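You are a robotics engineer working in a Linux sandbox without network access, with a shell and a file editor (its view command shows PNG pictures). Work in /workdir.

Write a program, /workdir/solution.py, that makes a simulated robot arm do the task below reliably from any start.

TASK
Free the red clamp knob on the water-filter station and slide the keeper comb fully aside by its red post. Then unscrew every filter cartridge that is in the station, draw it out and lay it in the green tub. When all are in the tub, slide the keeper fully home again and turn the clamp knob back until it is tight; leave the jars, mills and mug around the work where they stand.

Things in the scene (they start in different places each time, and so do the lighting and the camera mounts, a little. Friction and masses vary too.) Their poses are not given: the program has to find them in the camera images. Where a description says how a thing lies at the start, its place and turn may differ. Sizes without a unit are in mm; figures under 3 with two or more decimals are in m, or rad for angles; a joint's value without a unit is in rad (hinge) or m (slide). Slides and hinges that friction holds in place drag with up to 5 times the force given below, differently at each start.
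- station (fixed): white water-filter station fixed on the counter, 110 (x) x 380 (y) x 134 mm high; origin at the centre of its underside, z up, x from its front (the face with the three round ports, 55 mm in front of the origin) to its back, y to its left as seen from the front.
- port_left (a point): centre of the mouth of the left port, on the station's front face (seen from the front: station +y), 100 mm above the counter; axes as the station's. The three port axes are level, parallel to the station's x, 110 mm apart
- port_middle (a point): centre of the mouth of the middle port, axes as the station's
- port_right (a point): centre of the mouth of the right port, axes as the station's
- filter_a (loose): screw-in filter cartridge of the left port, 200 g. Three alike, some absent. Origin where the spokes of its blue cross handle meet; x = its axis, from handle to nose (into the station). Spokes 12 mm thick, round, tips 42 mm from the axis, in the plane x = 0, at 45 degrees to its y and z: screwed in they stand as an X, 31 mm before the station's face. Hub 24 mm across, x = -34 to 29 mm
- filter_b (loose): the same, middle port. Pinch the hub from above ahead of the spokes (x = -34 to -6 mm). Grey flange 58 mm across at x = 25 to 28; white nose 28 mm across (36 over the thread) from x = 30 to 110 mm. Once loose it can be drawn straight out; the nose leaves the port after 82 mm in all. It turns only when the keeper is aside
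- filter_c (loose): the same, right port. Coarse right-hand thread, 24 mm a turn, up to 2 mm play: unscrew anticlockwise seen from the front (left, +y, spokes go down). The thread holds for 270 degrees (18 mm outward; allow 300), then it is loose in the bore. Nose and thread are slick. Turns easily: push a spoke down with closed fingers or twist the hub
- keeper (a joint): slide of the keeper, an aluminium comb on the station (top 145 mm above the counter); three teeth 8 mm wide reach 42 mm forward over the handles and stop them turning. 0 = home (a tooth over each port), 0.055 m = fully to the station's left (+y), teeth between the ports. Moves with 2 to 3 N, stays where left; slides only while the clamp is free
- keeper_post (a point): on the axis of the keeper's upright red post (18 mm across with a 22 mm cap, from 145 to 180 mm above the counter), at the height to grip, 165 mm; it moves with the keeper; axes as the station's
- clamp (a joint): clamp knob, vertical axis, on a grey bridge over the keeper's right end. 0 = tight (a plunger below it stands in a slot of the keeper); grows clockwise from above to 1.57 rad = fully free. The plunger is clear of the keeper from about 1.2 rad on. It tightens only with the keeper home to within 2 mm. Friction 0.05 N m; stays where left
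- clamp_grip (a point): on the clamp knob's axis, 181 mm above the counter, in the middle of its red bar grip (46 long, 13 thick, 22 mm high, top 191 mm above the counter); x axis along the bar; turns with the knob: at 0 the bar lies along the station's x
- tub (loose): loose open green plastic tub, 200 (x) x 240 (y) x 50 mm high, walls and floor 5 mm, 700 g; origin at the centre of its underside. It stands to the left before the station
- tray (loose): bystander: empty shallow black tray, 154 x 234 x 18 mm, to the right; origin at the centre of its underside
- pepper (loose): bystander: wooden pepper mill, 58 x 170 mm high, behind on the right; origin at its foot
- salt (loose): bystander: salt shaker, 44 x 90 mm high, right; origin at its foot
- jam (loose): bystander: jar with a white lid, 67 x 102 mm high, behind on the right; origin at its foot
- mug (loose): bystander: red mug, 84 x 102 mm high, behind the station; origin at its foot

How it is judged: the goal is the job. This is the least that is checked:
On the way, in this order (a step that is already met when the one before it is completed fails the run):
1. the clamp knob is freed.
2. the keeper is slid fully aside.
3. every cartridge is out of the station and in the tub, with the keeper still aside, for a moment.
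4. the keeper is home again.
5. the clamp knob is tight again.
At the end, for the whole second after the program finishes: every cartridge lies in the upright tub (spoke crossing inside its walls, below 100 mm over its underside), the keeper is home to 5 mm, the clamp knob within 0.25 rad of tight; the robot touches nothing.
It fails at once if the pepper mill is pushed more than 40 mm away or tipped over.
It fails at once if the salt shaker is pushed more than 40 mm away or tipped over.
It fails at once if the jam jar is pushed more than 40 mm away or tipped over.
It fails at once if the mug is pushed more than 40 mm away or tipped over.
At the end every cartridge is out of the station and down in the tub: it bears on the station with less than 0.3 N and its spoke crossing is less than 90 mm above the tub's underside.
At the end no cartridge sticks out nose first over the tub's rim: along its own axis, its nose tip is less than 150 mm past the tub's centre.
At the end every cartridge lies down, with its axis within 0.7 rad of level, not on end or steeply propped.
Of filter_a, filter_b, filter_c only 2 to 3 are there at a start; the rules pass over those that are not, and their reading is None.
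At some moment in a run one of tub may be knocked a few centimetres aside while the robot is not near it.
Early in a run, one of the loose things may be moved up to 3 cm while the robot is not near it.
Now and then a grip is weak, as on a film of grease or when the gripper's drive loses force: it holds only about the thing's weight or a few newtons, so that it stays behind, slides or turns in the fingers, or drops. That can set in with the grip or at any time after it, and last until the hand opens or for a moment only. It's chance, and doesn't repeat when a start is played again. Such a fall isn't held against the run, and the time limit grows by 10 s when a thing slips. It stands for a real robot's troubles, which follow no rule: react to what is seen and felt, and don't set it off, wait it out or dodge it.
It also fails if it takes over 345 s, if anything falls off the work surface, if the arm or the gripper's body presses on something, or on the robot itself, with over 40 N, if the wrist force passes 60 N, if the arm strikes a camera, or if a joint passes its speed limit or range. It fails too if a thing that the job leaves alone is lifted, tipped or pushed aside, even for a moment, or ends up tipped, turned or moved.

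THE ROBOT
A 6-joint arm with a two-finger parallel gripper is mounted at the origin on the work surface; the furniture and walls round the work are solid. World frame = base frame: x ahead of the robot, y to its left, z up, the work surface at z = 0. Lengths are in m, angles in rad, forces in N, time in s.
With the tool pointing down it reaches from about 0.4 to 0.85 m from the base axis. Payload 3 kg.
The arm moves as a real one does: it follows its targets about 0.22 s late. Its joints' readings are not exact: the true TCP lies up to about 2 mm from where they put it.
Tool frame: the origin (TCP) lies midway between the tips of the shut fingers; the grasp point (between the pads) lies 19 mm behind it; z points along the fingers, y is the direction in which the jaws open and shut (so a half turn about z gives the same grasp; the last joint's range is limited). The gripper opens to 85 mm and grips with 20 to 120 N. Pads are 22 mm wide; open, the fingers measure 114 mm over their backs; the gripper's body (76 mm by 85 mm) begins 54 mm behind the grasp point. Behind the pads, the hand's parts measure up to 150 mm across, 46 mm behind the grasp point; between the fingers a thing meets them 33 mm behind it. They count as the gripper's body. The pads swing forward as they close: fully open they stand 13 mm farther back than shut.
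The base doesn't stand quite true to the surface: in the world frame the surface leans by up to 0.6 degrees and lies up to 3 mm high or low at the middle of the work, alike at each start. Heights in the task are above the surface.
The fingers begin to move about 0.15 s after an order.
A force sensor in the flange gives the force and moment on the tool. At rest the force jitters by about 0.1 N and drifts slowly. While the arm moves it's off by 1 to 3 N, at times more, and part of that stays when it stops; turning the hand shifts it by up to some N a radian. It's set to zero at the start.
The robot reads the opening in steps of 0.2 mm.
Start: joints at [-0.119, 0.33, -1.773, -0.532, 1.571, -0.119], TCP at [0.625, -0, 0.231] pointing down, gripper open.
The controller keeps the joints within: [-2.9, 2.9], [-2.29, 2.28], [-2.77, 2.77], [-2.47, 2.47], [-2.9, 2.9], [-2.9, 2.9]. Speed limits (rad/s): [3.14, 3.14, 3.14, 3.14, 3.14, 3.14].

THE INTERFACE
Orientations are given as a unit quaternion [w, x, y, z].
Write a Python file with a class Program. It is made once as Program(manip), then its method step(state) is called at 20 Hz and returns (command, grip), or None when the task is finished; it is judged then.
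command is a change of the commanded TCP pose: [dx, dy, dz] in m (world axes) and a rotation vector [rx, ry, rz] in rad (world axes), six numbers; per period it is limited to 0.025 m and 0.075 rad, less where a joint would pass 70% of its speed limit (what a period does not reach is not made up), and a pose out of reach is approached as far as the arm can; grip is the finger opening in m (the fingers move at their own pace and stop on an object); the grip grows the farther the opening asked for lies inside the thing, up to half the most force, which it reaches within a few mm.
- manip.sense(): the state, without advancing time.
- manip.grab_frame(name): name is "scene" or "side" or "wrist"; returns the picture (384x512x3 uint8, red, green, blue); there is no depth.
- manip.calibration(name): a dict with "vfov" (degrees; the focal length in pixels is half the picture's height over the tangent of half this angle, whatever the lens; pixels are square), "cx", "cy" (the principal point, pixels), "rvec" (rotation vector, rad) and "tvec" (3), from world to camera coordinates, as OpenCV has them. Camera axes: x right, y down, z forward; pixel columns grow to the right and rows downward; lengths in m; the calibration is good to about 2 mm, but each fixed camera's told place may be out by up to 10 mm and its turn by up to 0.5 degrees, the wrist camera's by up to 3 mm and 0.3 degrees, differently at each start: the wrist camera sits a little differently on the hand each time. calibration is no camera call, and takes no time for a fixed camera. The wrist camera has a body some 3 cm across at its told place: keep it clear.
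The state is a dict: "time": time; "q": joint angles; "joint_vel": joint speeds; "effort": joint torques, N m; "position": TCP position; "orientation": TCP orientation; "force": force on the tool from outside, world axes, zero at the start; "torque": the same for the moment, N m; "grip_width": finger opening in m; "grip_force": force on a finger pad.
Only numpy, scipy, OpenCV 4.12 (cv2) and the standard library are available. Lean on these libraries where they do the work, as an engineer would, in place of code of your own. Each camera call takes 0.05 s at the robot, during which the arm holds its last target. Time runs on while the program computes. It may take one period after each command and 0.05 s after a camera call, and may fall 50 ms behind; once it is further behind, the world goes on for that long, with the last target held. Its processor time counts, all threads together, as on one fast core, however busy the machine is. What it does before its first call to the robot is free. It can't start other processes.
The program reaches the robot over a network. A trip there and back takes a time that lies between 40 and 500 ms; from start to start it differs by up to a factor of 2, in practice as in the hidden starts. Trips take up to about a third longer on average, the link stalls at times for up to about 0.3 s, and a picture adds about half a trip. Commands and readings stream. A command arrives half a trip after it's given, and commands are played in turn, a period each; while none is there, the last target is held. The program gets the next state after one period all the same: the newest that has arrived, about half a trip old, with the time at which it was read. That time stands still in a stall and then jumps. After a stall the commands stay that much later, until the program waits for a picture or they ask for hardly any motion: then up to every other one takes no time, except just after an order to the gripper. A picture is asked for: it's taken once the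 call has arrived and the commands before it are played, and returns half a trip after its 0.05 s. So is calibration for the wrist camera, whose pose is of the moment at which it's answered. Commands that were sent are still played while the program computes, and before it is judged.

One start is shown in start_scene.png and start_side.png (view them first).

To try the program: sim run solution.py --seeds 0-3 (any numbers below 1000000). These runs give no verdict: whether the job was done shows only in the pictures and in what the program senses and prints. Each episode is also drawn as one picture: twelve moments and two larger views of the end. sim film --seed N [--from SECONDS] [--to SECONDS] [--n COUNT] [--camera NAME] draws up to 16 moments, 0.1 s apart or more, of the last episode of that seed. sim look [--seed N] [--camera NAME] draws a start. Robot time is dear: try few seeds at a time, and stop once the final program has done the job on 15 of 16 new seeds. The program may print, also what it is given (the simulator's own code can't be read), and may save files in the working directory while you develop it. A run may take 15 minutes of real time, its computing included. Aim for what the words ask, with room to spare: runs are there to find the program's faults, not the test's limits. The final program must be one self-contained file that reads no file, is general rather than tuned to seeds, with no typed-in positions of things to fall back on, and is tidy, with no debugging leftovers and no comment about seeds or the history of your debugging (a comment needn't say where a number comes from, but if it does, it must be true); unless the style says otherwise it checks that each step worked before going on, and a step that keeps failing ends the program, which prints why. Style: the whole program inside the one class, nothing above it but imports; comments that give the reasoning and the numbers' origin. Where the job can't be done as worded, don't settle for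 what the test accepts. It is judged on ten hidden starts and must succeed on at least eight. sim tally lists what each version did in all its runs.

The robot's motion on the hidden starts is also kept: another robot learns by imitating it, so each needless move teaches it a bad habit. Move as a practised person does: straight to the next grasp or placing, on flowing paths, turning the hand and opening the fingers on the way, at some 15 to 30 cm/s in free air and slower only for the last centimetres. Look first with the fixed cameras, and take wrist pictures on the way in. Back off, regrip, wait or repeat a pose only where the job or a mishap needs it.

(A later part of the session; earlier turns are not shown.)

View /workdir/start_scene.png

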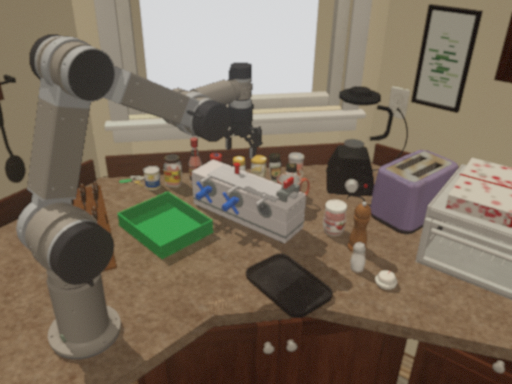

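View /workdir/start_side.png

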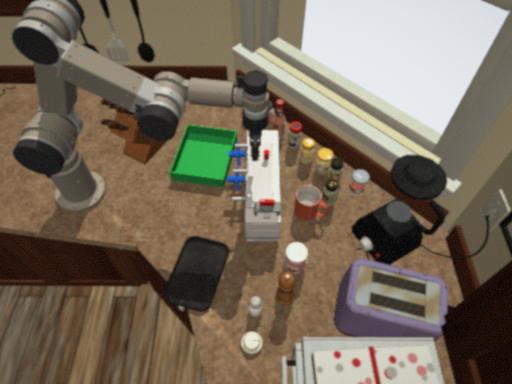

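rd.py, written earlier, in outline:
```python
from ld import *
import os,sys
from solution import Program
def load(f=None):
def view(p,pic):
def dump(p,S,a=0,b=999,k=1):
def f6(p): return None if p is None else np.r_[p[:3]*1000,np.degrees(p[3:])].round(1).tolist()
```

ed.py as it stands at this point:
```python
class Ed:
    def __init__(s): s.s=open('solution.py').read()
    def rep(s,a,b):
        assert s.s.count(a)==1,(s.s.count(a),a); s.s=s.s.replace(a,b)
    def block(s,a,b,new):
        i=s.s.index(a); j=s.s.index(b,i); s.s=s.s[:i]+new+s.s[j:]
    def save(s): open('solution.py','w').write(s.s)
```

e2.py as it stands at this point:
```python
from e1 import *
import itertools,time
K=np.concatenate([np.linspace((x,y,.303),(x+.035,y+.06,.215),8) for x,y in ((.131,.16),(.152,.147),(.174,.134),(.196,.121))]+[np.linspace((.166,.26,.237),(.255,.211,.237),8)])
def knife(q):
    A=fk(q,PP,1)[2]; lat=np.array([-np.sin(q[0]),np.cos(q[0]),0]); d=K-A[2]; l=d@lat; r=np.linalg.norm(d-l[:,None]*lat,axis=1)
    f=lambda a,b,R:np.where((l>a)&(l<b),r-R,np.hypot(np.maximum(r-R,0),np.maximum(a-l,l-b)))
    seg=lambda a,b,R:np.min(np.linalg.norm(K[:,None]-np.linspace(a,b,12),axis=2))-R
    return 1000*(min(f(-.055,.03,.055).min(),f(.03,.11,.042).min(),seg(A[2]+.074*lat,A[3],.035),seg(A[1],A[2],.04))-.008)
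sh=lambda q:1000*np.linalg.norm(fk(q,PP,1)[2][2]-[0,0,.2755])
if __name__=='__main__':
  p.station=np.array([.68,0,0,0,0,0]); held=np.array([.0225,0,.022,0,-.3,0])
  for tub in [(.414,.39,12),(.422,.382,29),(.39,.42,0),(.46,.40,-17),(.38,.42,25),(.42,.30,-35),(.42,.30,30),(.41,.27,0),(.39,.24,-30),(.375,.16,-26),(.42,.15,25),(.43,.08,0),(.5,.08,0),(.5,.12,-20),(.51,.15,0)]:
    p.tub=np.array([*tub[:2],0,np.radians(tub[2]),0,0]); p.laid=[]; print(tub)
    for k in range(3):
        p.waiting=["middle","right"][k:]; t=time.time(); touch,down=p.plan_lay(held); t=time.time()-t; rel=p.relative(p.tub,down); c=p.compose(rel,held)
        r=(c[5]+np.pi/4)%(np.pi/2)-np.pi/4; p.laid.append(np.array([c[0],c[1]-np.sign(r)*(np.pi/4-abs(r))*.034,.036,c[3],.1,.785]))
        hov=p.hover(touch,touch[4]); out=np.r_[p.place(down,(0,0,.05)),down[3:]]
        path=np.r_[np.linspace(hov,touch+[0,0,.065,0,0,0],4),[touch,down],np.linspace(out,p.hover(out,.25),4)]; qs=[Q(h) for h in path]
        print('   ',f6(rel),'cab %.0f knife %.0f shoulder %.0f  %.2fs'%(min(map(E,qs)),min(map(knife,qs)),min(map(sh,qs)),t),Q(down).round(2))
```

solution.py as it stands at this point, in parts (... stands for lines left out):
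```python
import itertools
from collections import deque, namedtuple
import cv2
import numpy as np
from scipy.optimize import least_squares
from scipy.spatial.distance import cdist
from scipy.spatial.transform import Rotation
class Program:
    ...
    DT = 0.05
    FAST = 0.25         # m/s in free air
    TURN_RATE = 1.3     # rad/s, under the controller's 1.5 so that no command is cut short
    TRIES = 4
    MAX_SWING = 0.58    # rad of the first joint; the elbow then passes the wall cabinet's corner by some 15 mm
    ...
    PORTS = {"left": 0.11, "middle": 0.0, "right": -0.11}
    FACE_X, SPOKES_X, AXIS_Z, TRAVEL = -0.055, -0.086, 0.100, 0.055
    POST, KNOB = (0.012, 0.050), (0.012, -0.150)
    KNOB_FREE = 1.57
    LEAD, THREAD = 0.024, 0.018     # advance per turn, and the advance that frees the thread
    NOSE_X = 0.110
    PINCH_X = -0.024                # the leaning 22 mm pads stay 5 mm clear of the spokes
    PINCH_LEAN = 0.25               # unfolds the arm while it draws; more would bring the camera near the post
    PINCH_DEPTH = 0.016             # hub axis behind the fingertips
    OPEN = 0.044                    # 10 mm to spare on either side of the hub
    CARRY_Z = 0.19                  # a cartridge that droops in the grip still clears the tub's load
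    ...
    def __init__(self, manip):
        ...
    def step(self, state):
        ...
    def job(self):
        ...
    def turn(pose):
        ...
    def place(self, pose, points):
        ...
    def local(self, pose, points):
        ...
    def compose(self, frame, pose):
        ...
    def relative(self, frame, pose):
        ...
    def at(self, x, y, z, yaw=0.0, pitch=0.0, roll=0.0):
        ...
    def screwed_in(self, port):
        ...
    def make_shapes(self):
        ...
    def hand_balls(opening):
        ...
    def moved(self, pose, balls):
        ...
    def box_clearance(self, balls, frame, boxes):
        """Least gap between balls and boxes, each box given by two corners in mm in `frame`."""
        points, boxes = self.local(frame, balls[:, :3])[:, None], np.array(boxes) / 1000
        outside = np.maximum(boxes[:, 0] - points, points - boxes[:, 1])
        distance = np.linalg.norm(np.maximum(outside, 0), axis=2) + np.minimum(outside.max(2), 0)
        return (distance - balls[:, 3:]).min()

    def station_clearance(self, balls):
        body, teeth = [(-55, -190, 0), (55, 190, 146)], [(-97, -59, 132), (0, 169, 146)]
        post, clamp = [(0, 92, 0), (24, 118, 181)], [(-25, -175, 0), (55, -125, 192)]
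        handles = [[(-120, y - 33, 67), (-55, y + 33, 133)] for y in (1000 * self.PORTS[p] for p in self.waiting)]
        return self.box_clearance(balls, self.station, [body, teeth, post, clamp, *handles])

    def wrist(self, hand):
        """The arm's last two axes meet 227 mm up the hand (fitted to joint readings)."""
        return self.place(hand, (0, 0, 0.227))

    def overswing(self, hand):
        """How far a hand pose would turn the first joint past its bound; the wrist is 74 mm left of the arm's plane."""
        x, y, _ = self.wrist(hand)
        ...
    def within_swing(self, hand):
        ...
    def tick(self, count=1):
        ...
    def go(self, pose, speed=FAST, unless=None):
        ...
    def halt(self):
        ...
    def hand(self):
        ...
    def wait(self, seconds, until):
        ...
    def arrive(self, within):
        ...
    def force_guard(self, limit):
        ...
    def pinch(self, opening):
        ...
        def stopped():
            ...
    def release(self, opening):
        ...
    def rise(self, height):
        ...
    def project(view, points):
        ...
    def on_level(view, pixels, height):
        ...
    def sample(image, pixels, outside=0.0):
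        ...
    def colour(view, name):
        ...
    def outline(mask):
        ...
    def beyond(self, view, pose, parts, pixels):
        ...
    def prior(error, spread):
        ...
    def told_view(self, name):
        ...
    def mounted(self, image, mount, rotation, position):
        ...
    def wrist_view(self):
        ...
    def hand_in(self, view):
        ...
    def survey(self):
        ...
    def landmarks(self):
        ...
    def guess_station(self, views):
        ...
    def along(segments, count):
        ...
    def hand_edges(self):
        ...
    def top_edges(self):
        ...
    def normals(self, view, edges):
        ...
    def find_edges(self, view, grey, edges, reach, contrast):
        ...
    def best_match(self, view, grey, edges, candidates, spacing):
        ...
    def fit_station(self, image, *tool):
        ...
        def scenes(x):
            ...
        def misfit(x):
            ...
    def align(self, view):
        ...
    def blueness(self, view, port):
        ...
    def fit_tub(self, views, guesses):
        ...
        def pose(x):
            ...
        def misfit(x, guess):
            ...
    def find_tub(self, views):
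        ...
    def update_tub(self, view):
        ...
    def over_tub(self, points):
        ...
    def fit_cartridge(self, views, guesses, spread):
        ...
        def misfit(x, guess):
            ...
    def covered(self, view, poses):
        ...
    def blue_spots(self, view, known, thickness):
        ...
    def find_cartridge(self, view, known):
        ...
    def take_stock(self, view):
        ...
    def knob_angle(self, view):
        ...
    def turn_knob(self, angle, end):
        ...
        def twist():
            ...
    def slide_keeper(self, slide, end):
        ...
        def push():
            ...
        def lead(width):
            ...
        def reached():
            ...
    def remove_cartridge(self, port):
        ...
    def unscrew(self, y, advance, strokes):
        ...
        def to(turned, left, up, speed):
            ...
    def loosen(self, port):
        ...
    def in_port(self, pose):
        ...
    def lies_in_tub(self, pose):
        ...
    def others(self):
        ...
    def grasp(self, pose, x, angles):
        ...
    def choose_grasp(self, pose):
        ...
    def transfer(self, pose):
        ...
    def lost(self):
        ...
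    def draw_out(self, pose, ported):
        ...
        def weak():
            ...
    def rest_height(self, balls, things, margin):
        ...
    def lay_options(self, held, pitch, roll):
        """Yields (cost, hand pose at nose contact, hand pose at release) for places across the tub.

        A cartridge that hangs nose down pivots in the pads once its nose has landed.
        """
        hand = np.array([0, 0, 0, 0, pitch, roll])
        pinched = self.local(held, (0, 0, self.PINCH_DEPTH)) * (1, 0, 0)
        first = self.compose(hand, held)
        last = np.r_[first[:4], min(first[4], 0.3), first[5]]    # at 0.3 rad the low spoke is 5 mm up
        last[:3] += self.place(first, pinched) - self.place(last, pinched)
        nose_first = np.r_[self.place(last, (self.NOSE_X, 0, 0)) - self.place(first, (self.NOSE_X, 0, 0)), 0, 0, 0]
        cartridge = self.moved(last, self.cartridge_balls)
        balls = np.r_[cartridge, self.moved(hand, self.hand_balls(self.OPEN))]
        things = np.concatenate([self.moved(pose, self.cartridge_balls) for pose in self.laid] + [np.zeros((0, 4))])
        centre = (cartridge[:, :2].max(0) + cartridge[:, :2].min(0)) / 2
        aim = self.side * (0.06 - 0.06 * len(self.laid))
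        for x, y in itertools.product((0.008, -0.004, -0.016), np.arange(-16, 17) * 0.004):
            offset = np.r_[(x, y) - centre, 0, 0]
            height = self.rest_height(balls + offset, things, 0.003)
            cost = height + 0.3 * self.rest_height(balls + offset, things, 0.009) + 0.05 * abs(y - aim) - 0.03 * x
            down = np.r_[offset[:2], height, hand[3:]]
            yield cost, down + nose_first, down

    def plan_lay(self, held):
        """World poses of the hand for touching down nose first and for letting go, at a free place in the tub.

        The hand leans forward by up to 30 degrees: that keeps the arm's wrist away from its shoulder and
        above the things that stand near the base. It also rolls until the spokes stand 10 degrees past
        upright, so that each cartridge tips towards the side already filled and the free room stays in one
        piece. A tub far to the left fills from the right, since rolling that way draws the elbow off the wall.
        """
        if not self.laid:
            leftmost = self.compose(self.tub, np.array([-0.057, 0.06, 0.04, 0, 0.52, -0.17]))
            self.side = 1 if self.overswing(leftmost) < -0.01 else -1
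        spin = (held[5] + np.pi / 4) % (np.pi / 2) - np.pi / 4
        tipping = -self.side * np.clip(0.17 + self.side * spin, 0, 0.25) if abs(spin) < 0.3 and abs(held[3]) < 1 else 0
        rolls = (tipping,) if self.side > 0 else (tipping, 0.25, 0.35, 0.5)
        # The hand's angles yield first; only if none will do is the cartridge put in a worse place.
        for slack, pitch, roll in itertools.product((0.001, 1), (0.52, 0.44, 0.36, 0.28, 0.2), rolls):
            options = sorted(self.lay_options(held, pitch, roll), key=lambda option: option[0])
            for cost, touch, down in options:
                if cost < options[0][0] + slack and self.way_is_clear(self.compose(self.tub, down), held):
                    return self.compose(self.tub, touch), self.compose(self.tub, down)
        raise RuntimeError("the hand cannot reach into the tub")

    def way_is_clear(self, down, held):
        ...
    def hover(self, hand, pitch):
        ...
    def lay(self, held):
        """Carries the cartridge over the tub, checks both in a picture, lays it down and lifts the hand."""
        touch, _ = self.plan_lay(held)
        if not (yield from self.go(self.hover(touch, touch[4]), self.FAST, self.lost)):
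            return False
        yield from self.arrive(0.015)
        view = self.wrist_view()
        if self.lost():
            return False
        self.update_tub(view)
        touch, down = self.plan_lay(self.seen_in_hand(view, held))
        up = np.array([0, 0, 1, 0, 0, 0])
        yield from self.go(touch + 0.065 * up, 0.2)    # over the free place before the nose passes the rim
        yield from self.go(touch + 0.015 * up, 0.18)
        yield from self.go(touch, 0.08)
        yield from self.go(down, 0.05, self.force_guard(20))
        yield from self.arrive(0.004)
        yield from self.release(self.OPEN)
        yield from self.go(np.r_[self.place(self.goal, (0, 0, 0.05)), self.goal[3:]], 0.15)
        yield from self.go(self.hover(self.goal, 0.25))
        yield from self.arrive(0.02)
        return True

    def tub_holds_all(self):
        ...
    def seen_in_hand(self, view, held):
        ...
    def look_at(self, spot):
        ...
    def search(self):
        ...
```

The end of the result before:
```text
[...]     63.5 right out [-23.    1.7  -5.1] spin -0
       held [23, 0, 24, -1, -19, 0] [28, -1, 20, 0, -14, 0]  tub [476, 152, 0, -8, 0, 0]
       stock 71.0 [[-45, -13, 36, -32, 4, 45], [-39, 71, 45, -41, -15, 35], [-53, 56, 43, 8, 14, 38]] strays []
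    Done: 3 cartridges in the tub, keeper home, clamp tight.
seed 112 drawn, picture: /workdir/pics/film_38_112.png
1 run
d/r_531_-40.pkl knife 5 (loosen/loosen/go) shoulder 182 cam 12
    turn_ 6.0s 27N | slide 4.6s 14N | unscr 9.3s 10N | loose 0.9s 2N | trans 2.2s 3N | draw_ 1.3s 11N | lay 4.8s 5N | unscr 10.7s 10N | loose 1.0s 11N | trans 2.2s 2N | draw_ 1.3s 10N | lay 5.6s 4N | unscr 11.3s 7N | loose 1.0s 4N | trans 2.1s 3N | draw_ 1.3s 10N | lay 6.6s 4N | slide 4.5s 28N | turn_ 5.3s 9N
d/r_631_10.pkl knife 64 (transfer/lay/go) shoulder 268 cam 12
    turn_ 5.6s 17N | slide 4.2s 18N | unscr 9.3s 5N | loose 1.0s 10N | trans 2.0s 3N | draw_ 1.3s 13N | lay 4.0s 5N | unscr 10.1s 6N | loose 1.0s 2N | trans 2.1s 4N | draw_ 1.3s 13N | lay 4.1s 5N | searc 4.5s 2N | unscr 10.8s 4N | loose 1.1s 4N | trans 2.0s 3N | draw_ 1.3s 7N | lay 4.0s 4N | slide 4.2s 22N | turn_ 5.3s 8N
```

```bash
cd /workdir && cat > wp.py <<'E'
from rd import *
p,S,P=load(sys.argv[1]); W=[x for x in P if x[0]=='wrist']; idx=eval(sys.argv[2]) if len(sys.argv)>2 else range(len(W))
ims=[]
for i in idx:
    im=(255*(W[i][1]/255.)**.7).astype(np.uint8); cv2.putText(im,'%d t=%.1f'%(i,W[i][2]['time']),(5,20),0,.7,(255,255,0),2); ims.append(im)
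while len(ims)%4: ims.append(0*ims[0])
sv('m.png',np.vstack([np.hstack(ims[i:i+4]) for i in range(0,len(ims),4)]))
E
python3 wp.py d/r_631_10.pkl; sim film --seed 112 --from 43.5 --to 47 --n 12 --camera wrist
```

View /workdir/m.png

```text
picture: /workdir/pics/part_4_112.png
```

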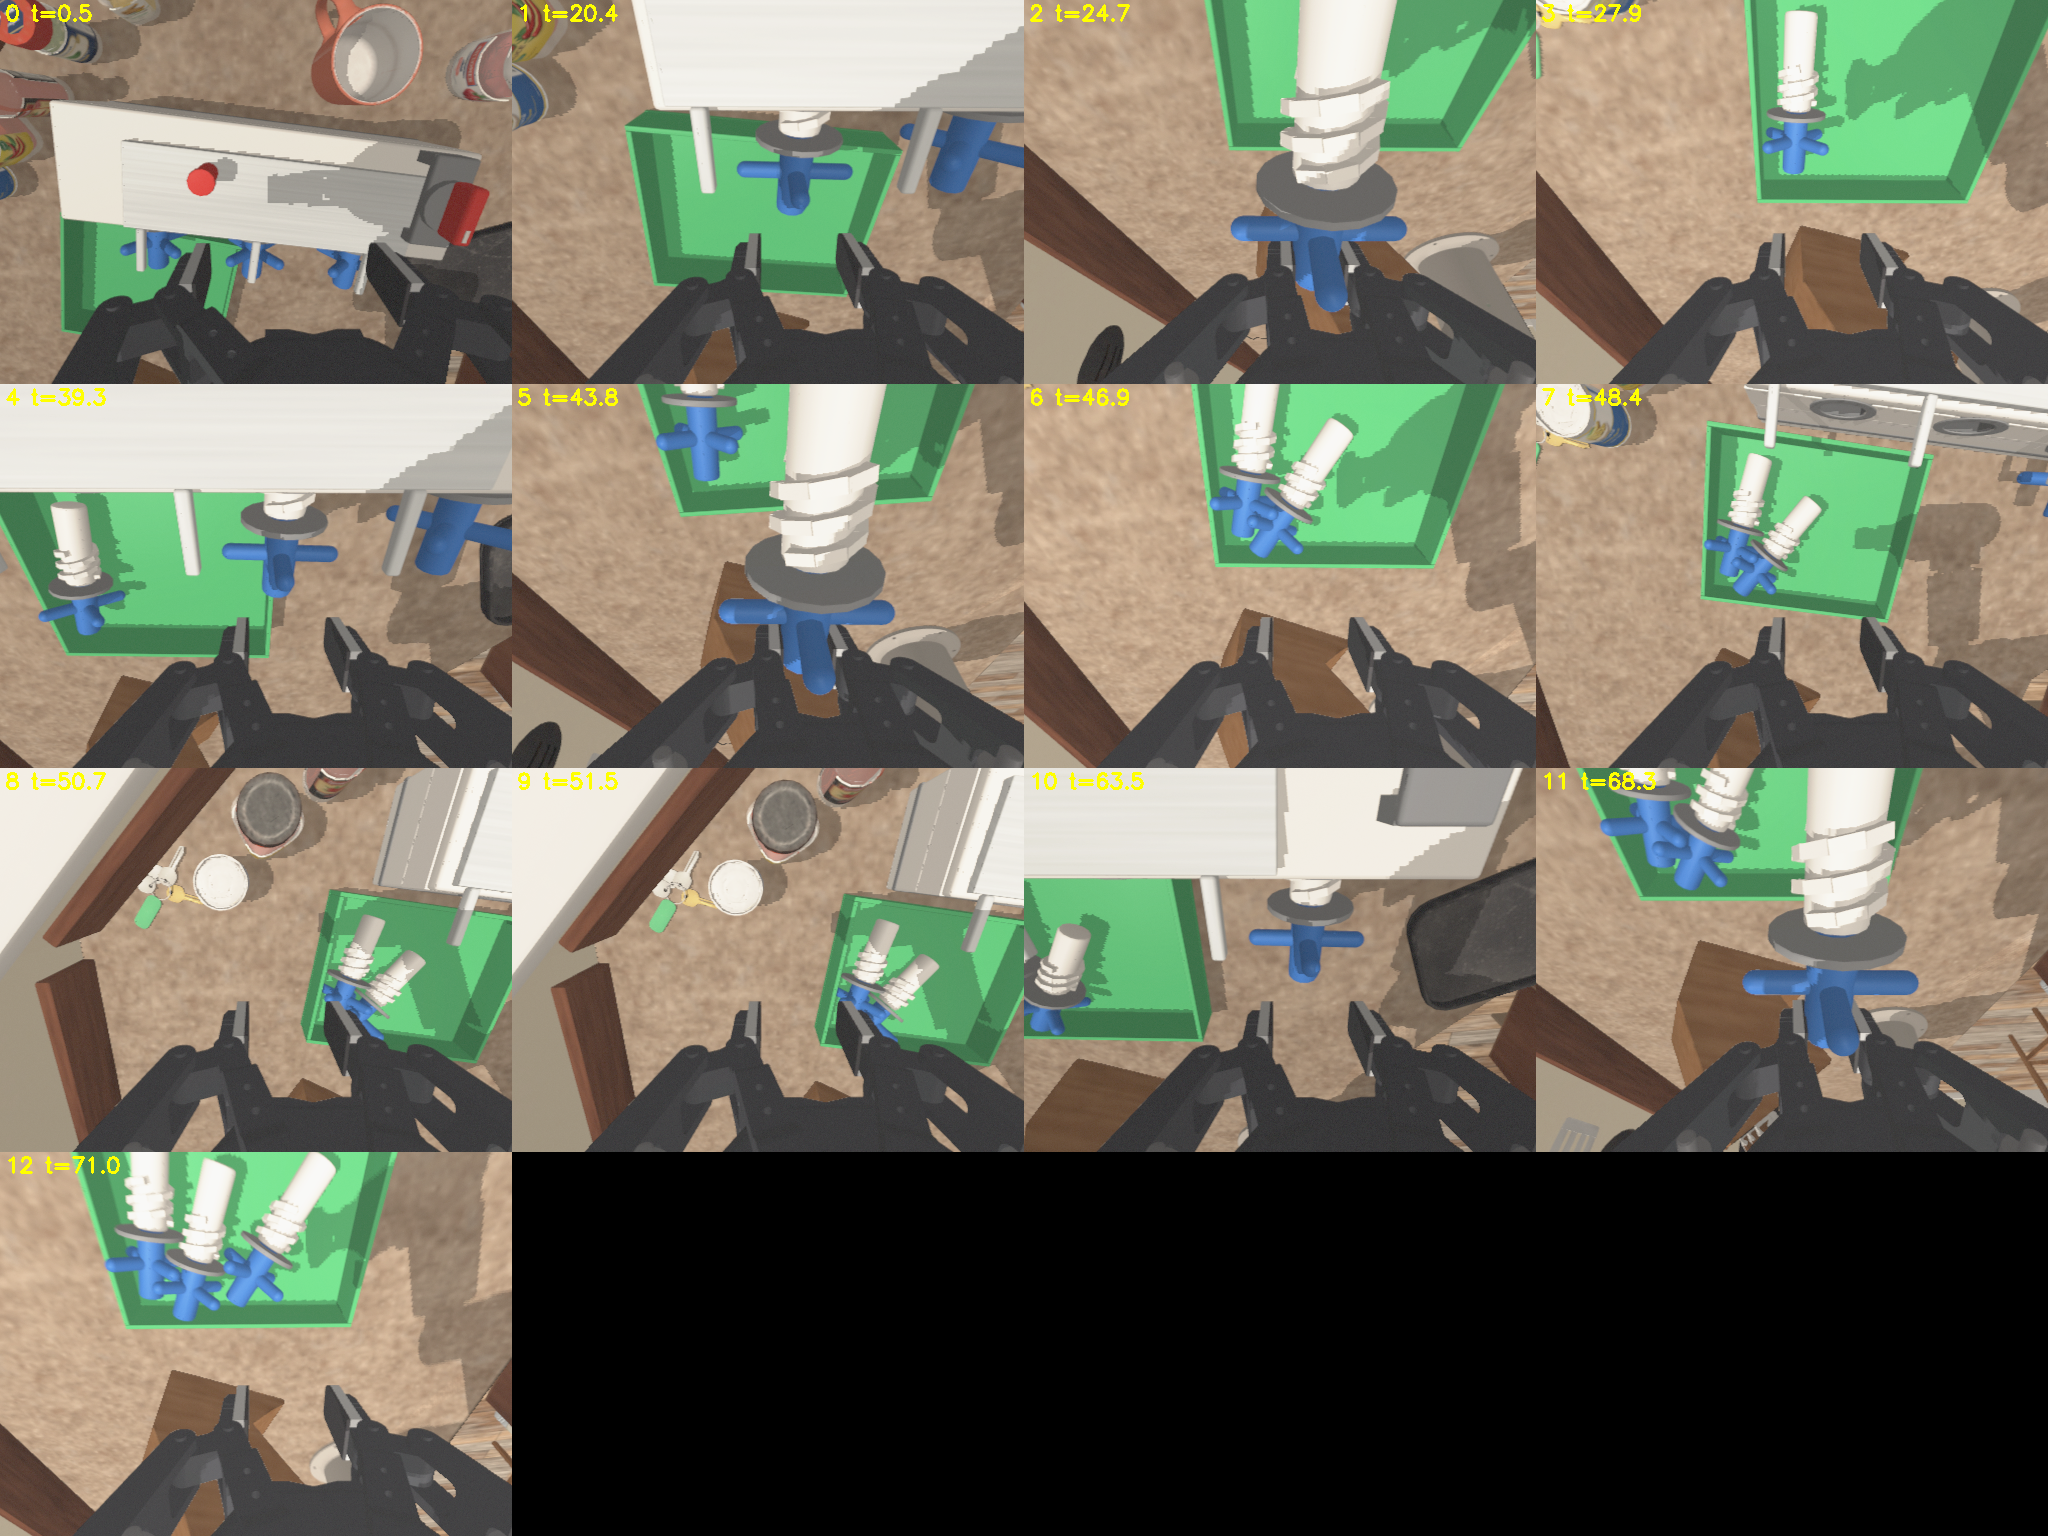

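```bash
cd /workdir && sim film --seed 112 --from 45.2 --to 46.7 --n 16 --camera wrist; python3 rd.py 44.8 46.7 1 d/r_631_10.pkl
```

View /workdir/pics/part_5_112.png

```text
picture: /workdir/pics/part_5_112.png
 44.82 p [-258.1  147.   149.9] c [-253.2  147.1   95.2] F [-0.4 -0.1 -1.3] T [ 0.17 -0.53 -0.01] w 22.1/10 gf 59 transfer/lay/go
 44.88 p [-258.5  146.6  140. ] c [-253.2  147.1   90.8] F [-2.4 -0.6 -2.8] T [ 0.16 -0.46 -0.02] w 22.1/10 gf 59 transfer/lay/go
 44.92 p [-257.3  146.9  133.7] c [-253.2  147.1   87.5] F [-2.4 -1.2 -3.3] T [ 0.16 -0.47  0.  ] w 22.1/10 gf 59 transfer/lay/arrive/wait
 44.98 p [-253.8  148.2  125.3] c [-253.2  147.1   85.2] F [-0.1 -0.5 -2.1] T [ 0.21 -0.55 -0.02] w 22.1/10 gf 59 transfer/lay/arrive/wait
 45.02 p [-252.2  148.8  120.1] c [-253.2  147.1   83.8] F [-0.6 -0.9 -0.9] T [ 0.2  -0.54 -0.01] w 22.1/10 gf 59 transfer/lay/arrive/wait
 45.08 p [-251.6  149.   112.5] c [-253.2  147.1   83.2] F [-1.6 -0.9 -2.2] T [ 0.19 -0.49 -0.01] w 22.1/10 gf 59 transfer/lay/arrive/wait
 45.12 p [-251.6  149.   107.5] c [-253.2  147.1   83. ] F [-1.7 -1.2 -2. ] T [ 0.2  -0.51 -0.01] w 22.1/10 gf 59 transfer/lay/arrive/wait
 45.18 p [-251.5  149.   101.4] c [-253.2  147.1   83. ] F [-1.4 -0.7 -2.6] T [ 0.2  -0.5  -0.03] w 22.1/10 gf 59 transfer/lay/arrive/wait
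 45.21 p [-251.4  148.9   99.1] c [-253.2  147.1   83. ] F [-1.  -0.7 -2.5] T [ 0.19 -0.5  -0.01] w 22.1/10 gf 59 transfer/lay/arrive/wait
 45.28 p [-251.7  148.4   93.2] c [-253.2  147.1   83. ] F [-0.8 -0.4 -2.7] T [ 0.2  -0.51 -0.  ] w 22.1/10 gf 59 transfer/lay/arrive/wait
 45.33 p [-251.9  148.2   90.7] c [-253.2  147.1   83. ] F [-1.7 -0.5 -3.2] T [ 0.2  -0.5   0.01] w 22.1/10 gf 59 transfer/lay/arrive/wait
 45.38 p [-252.2  147.9   88.5] c [-253.2  147.1   83. ] F [-1.4  0.1 -3.2] T [ 0.2  -0.51 -0.02] w 22.1/10 gf 59 transfer/lay/arrive/wait
 45.43 p [-252.4  147.7   86.8] c [-253.2  147.1   83. ] F [-1.5 -0.8 -2.8] T [ 0.19 -0.49 -0.01] w 22.1/44 gf 59 transfer/lay/release
 45.48 p [-252.5  147.6   85.8] c [-253.2  147.1   83. ] F [-1.1 -0.8 -2.4] T [ 0.2  -0.48 -0.01] w 22.1/44 gf 59 transfer/lay/release
 45.52 p [-252.6  147.5   85.2] c [-253.2  147.1   83. ] F [-1.  -1.1 -2.3] T [ 0.18 -0.47 -0.01] w 22.1/44 gf 59 transfer/lay/release
 45.58 p [-252.7  147.4   84.7] c [-253.1  147.1   83.3] F [-1.4 -0.5 -2. ] T [ 0.19 -0.47 -0.02] w 22.1/44 gf 59 transfer/lay/go
 45.63 p [-252.8  147.4   84.4] c [-252.5  147.3   84.2] F [-1.  -0.9 -2.1] T [ 0.18 -0.48 -0.  ] w 22.1/44 gf 59 transfer/lay/go
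 45.66 p [-252.8  147.3   84.2] c [-251.2  147.8   86.5] F [-1.2 -0.6 -2. ] T [ 0.18 -0.47 -0.02] w 22.1/44 gf 59 transfer/lay/go
 45.73 p [-252.8  147.3   84.1] c [-249.   148.5   90.3] F [-0.8 -0.1  0.7] T [ 0.12 -0.34 -0.01] w 28.2/44 gf 0 transfer/lay/go
 45.77 p [-252.7  147.3   84.1] c [-246.1  149.6   95.5] F [-0.6 -0.4  0.7] T [ 0.11 -0.33 -0.02] w 34.3/44 gf 0 transfer/lay/go
 45.83 p [-252.7  147.4   84.1] c [-242.7  150.7  101.3] F [-1.  -0.5  0.5] T [ 0.11 -0.34 -0.01] w 41.7/44 gf 0 transfer/lay/go
 45.88 p [-252.7  147.4   84.1] c [-239.2  151.9  107.5] F [-1.1 -0.4  0.8] T [ 0.11 -0.33 -0.  ] w 43.9/44 gf 0 transfer/lay/go
 45.92 p [-252.7  147.4   84.1] c [-235.8  153.1  113.7] F [-1.3 -0.4  0.6] T [ 0.1  -0.34 -0.02] w 43.9/44 gf 0 transfer/lay/go
 45.98 p [-252.7  147.3   84.5] c [-232.9  154.1  120.6] F [-1.2 -0.9  0.1] T [ 0.12 -0.33 -0.  ] w 43.9/44 gf 0 transfer/lay/go
 46.02 p [-251.8  147.7   86.4] c [-230.7  154.9  128.4] F [-1.4 -1.  -0.7] T [ 0.14 -0.34 -0.01] w 43.9/44 gf 0 transfer/lay/go
 46.08 p [-249.4  148.3   89.8] c [-229.4  155.3  137.3] F [-1.3 -0.1 -1.9] T [ 0.14 -0.39 -0.03] w 43.9/44 gf 0 transfer/lay/go
 46.13 p [-246.8  149.4   93.9] c [-228.8  155.5  147.2] F [-2.  -0.4 -0.6] T [ 0.14 -0.38 -0.01] w 43.9/44 gf 0 transfer/lay/go
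 46.17 p [-244.4  150.3   98. ] c [-228.7  155.5  157.7] F [-1.6  0.4 -0.3] T [ 0.15 -0.39 -0.02] w 43.9/44 gf 0 transfer/lay/go
 46.22 p [-242.1  151.2  102.5] c [-228.7  155.4  167.9] F [-1.6  0.2 -0.9] T [ 0.15 -0.39 -0.02] w 43.9/44 gf 0 transfer/lay/arrive/wait
 46.28 p [-238.5  152.6  111.3] c [-228.7  155.4  176.8] F [-1.3 -1.3 -0.4] T [ 0.15 -0.4  -0.01] w 43.9/44 gf 0 transfer/lay/arrive/wait
 46.33 p [-236.4  153.5  117.9] c [-228.7  155.4  183.5] F [-0.9  0.3 -1.1] T [ 0.14 -0.36 -0.02] w 43.9/44 gf 0 transfer/lay/arrive/wait
 46.37 p [-234.2  154.7  125.9] c [-228.7  155.4  187.5] F [-1.2 -0.2  0.6] T [ 0.15 -0.38 -0.02] w 43.9/44 gf 0 transfer/lay/arrive/wait
 46.43 p [-231.7  156.3  138.4] c [-228.7  155.4  189.2] F [-0.5 -0.4  0. ] T [ 0.12 -0.33  0.01] w 43.9/44 gf 0 transfer/lay/arrive/wait
 46.48 p [-230.5  157.   147.7] c [-228.7  155.4  189.6] F [-0.6 -0.6  0.3] T [ 0.08 -0.29 -0.02] w 43.9/44 gf 0 transfer/lay/arrive/wait
 46.53 p [-229.7  157.3  156.7] c [-228.7  155.4  189.6] F [-1.7 -0.8 -0. ] T [ 0.07 -0.26 -0.02] w 43.9/44 gf 0 transfer/lay/arrive/wait
 46.57 p [-229.3  157.5  162.4] c [-228.7  155.4  189.6] F [-0.7 -1.2 -1.2] T [ 0.05 -0.25 -0.01] w 43.9/44 gf 0 transfer/lay/arrive/wait
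 46.58 p [-229.1  157.6  165. ] c [-228.7  155.4  189.6] F [-1.2 -1.1 -0.9] T [ 0.06 -0.24  0.  ] w 43.9/44 gf 0 transfer/lay/arrive/wait
 46.58 p [-229.1  157.6  165. ] c [-228.7  155.4  189.6] F [-1.2 -1.1 -0.9] T [ 0.06 -0.24  0.  ] w 43.9/44 gf 0 transfer/lay/arrive/wait
```

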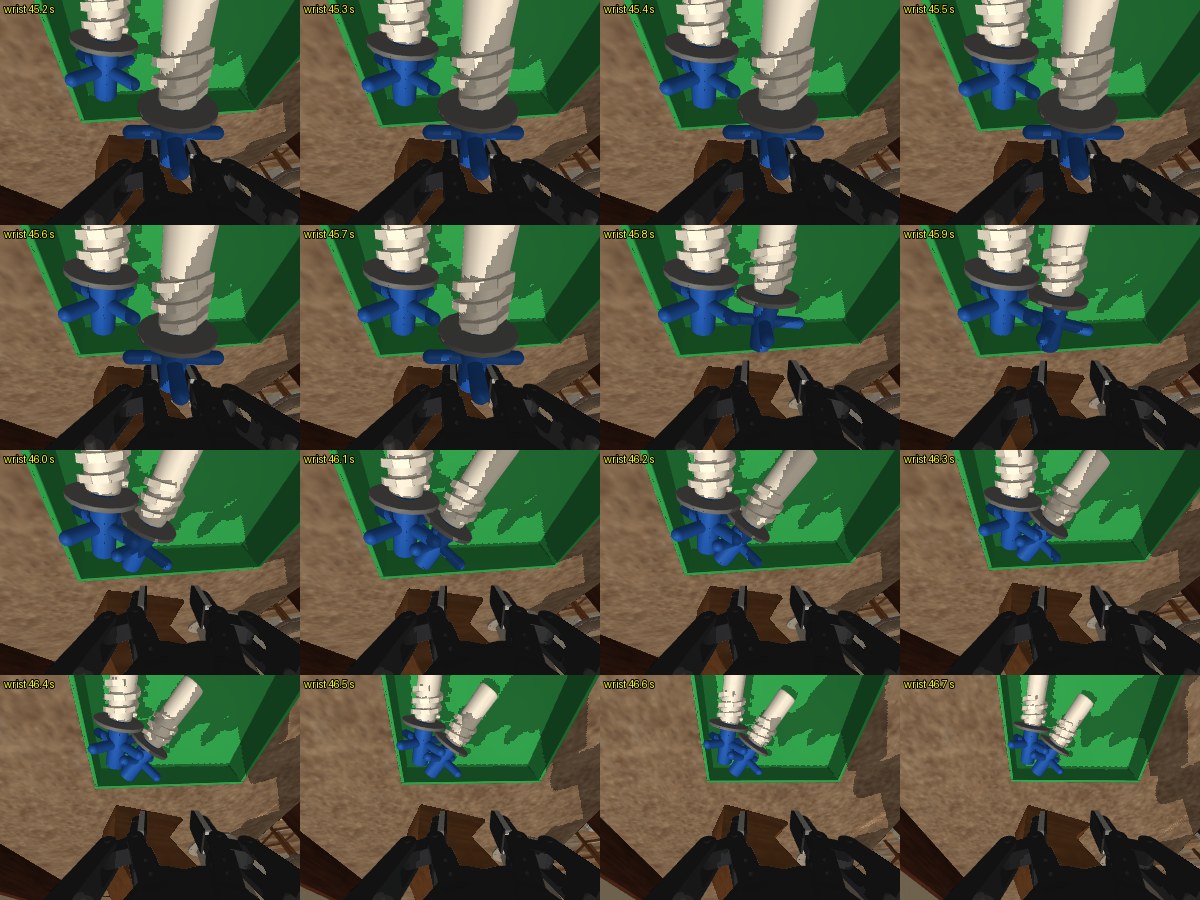

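```bash
cd /workdir && cp d/r_631_10.pkl d/keep3.pkl && python3 - <<'E'
from ed import Ed
e=Ed()
e.block("    def station_clearance","    def wrist(",'''    def station_clearance(self, balls):
        """Least gap to the station with its keeper aside, and to the cartridges still screwed in."""
        body, post, clamp = [(-55, -190, 0), (55, 190, 146)], [(0, 92, 0), (24, 118, 181)], [(-32, -176, 0), (55, -125, 192)]
        teeth = [[(-97, y - 4, 130), (-50, y + 4, 146)] for y in (-55, 55, 165)]
        handles = [[(-120, y - 33, 67), (-55, y + 33, 133)] for y in (1000 * self.PORTS[p] for p in self.waiting)]
        return self.box_clearance(balls, self.station, [body, post, clamp, *teeth, *handles])

''')
e.rep("(0.008, -0.004, -0.016)","(0.008, -0.001, -0.01)")
e.block("        # The hand's angles yield first","        raise RuntimeError(\"the hand cannot reach into",'''
        def candidates():
            """The hand's angles yield first; only if none will do is the cartridge put in a worse place."""
            worse = []
            for pitch, roll in itertools.product((0.52, 0.44, 0.36, 0.28), rolls):
                options = sorted(self.lay_options(held, pitch, roll), key=lambda option: option[0])
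                yield from (option for option in options if option[0] < options[0][0] + 0.001)
                worse += [(cost - 0.03 * pitch, *poses) for cost, *poses in options]
            yield from sorted(worse, key=lambda option: option[0])

        for _, touch, down in candidates():
            if self.way_is_clear(self.compose(self.tub, down), held):
                return self.compose(self.tub, touch), self.compose(self.tub, down)
''')
e.rep("self.hover(touch, touch[4])","self.hover(touch, 0.4)")
e.rep("self.hover(self.goal, 0.25)","self.hover(self.goal, 0.15)")
e.save()
E
sed -i 's/p.hover(touch,touch\[4\])/p.hover(touch,.4)/; s/p.hover(out,.25)/p.hover(out,.15)/' e2.py;python3 e2.py | awk '/^\(/{print;next}{print $1,$2,$3,$5,$6,$7,$8,$9,$10,$11,$12,$13}' | paste - - - - | cut -c1-250; cat off2.py; python3 wp.py d/keep2.pkl
```

View /workdir/m.png

```text
(0.414, 0.39, 12)	[-59.5, -56.3, 38.1, 29.8, 9.7] cab 36 knife 60 shoulder 348 0.01s	[-68.5, 3.7, 38.1, 29.8, 9.7] cab 21 knife 47 shoulder 365 0.02s	[-66.8, 74.5, 40.0, 29.8, 28.6] cab 18 knife 6 shoulder 355 0.11s
(0.422, 0.382, 29)	[-59.5, -56.3, 38.1, 29.8, 9.7] cab 33 knife 89 shoulder 366 0.01s	[-68.5, 3.7, 38.1, 29.8, 9.7] cab 19 knife 70 shoulder 367 0.02s	[-66.8, 74.5, 40.0, 29.8, 28.6] cab 19 knife 46 shoulder 380 0.11s
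(0.39, 0.42, 0)	[-59.5, -56.3, 38.1, 29.8, 9.7] cab 29 knife 28 shoulder 332 0.01s	[-68.3, 5.4, 37.9, 29.8, 14.3] cab 14 knife 3 shoulder 342 0.04s	[-66.5, 26.5, 70.8, 20.6, 28.6] cab 17 knife -46 shoulder 280 0.46s
(0.46, 0.4, -17)	[-59.5, -56.3, 38.1, 29.8, 9.7] cab 38 knife 15 shoulder 338 0.01s	[-68.5, 3.7, 38.1, 29.8, 9.7] cab 19 knife 23 shoulder 376 0.02s	[-77.5, 63.7, 38.1, 29.8, 9.7] cab 14 knife 37 shoulder 418 0.03s
(0.38, 0.42, 25)	[-59.5, -56.3, 38.1, 29.8, 9.7] cab 24 knife 61 shoulder 354 0.01s	[-67.8, 7.5, 37.6, 29.8, 20.1] cab 16 knife 38 shoulder 362 0.05s	[-65.7, 30.5, 68.8, 16.0, 28.6] cab 17 knife -4 shoulder 300 0.45s
(0.42, 0.3, -35)	[-59.5, 56.3, 38.1, 29.8, -9.7] cab 29 knife 71 shoulder 374 0.01s	[-68.5, -3.7, 38.1, 29.8, -9.7] cab 40 knife 46 shoulder 320 0.02s	[-77.5, -63.7, 38.1, 29.8, -9.7] cab 47 knife 7 shoulder 270 0.03s
(0.42, 0.3, 30)	[-59.5, -56.3, 38.1, 29.8, 9.7] cab 56 knife 78 shoulder 327 0.01s	[-68.5, 3.7, 38.1, 29.8, 9.7] cab 42 knife 67 shoulder 322 0.02s	[-77.5, 63.7, 38.1, 29.8, 9.7] cab 24 knife 54 shoulder 322 0.03s
(0.41, 0.27, 0)	[-59.5, 56.3, 38.1, 29.8, -9.7] cab 21 knife 66 shoulder 338 0.01s	[-68.5, -3.7, 38.1, 29.8, -9.7] cab 36 knife 58 shoulder 302 0.02s	[-77.5, -63.7, 38.1, 29.8, -9.7] cab 52 knife 31 shoulder 271 0.03s
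(0.39, 0.24, -30)	[-59.5, 56.3, 38.1, 29.8, -9.7] cab 43 knife 54 shoulder 320 0.01s	[-68.5, -3.7, 38.1, 29.8, -9.7] cab 51 knife 20 shoulder 272 0.02s	[-77.5, -63.7, 38.1, 29.8, -9.7] cab 61 knife -6 shoulder 229 0.03s
(0.375, 0.16, -26)	[-59.5, 56.3, 38.1, 29.8, -9.7] cab 60 knife 38 shoulder 275 0.01s	[-68.5, -3.7, 38.1, 29.8, -9.7] cab 70 knife 7 shoulder 235 0.02s	[-77.5, -63.7, 38.1, 29.8, -9.7] cab 81 knife -3 shoulder 204 0.03s
(0.42, 0.15, 25)	[-59.5, 56.3, 38.1, 29.8, -9.7] cab 44 knife 15 shoulder 271 0.01s	[-68.5, -3.7, 38.1, 29.8, -9.7] cab 61 knife 17 shoulder 264 0.02s	[-77.5, -63.7, 38.1, 29.8, -9.7] cab 76 knife 15 shoulder 263 0.03s
(0.43, 0.08, 0)	[-59.5, 56.3, 38.1, 29.8, -9.7] cab 72 knife 54 shoulder 278 0.01s	[-68.5, -3.7, 38.1, 29.8, -9.7] cab 83 knife 38 shoulder 259 0.02s	[-77.5, -63.7, 38.1, 29.8, -9.7] cab 74 knife 35 shoulder 247 0.03s
(0.5, 0.08, 0)	[-77.3, 56.3, 36.2, 25.2, -9.7] cab 73 knife 73 shoulder 316 0.03s	[-68.5, -19.7, 38.1, 29.8, -9.7] cab 87 knife 101 shoulder 312 0.02s	[-76.7, -67.7, 34.1, 20.6, -9.7] cab 83 knife 47 shoulder 285 0.08s
(0.5, 0.12, -20)	[-75.6, 12.3, 31.9, 16.0, -9.7] cab 74 knife 41 shoulder 311 0.15s	[-77.5, -55.7, 38.1, 29.8, -9.7] cab 88 knife 89 shoulder 293 0.02s	[-59.3, -67.7, 68.4, 25.2, -9.7] cab 88 knife 91 shoulder 299 0.06s
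(0.51, 0.15, 0)	[-59.5, 56.3, 38.1, 29.8, -9.7] cab 62 knife 108 shoulder 361 0.01s	[-77.5, 4.3, 38.1, 29.8, -9.7] cab 71 knife 98 shoulder 331 0.03s	[-77.5, -63.7, 38.1, 29.8, -9.7] cab 82 knife 103 shoulder 317 0.03s
from rd import *
import time
p,S,P=load(sys.argv[1]); W=[x for x in P if x[0]=='wrist'][1:]; ims=[]
import solution
for i in eval(sys.argv[2]):
    v=view(p,W[i]); t=time.time(); poses=[]; tub=p.fit_tub([v],[p.tub]); tub=p.tub=p.tub if tub is None else tub
    fc=Program.fit_cartridge
    while len(poses)<4 and (c:=p.find_cartridge(v,poses)) is not None: poses.append(c)
    print(i,round(time.time()-t,2),[f6(p.relative(tub,c)) for c in poses]); ims.append(drawc(p,v,poses,tub))
while len(ims)%3: ims.append(ims[0]*0)
sv('m.png',cv2.resize(np.vstack([np.hstack(ims[i:i+3]) for i in range(0,len(ims),3)]),None,fx=1.25,fy=1.25))
```

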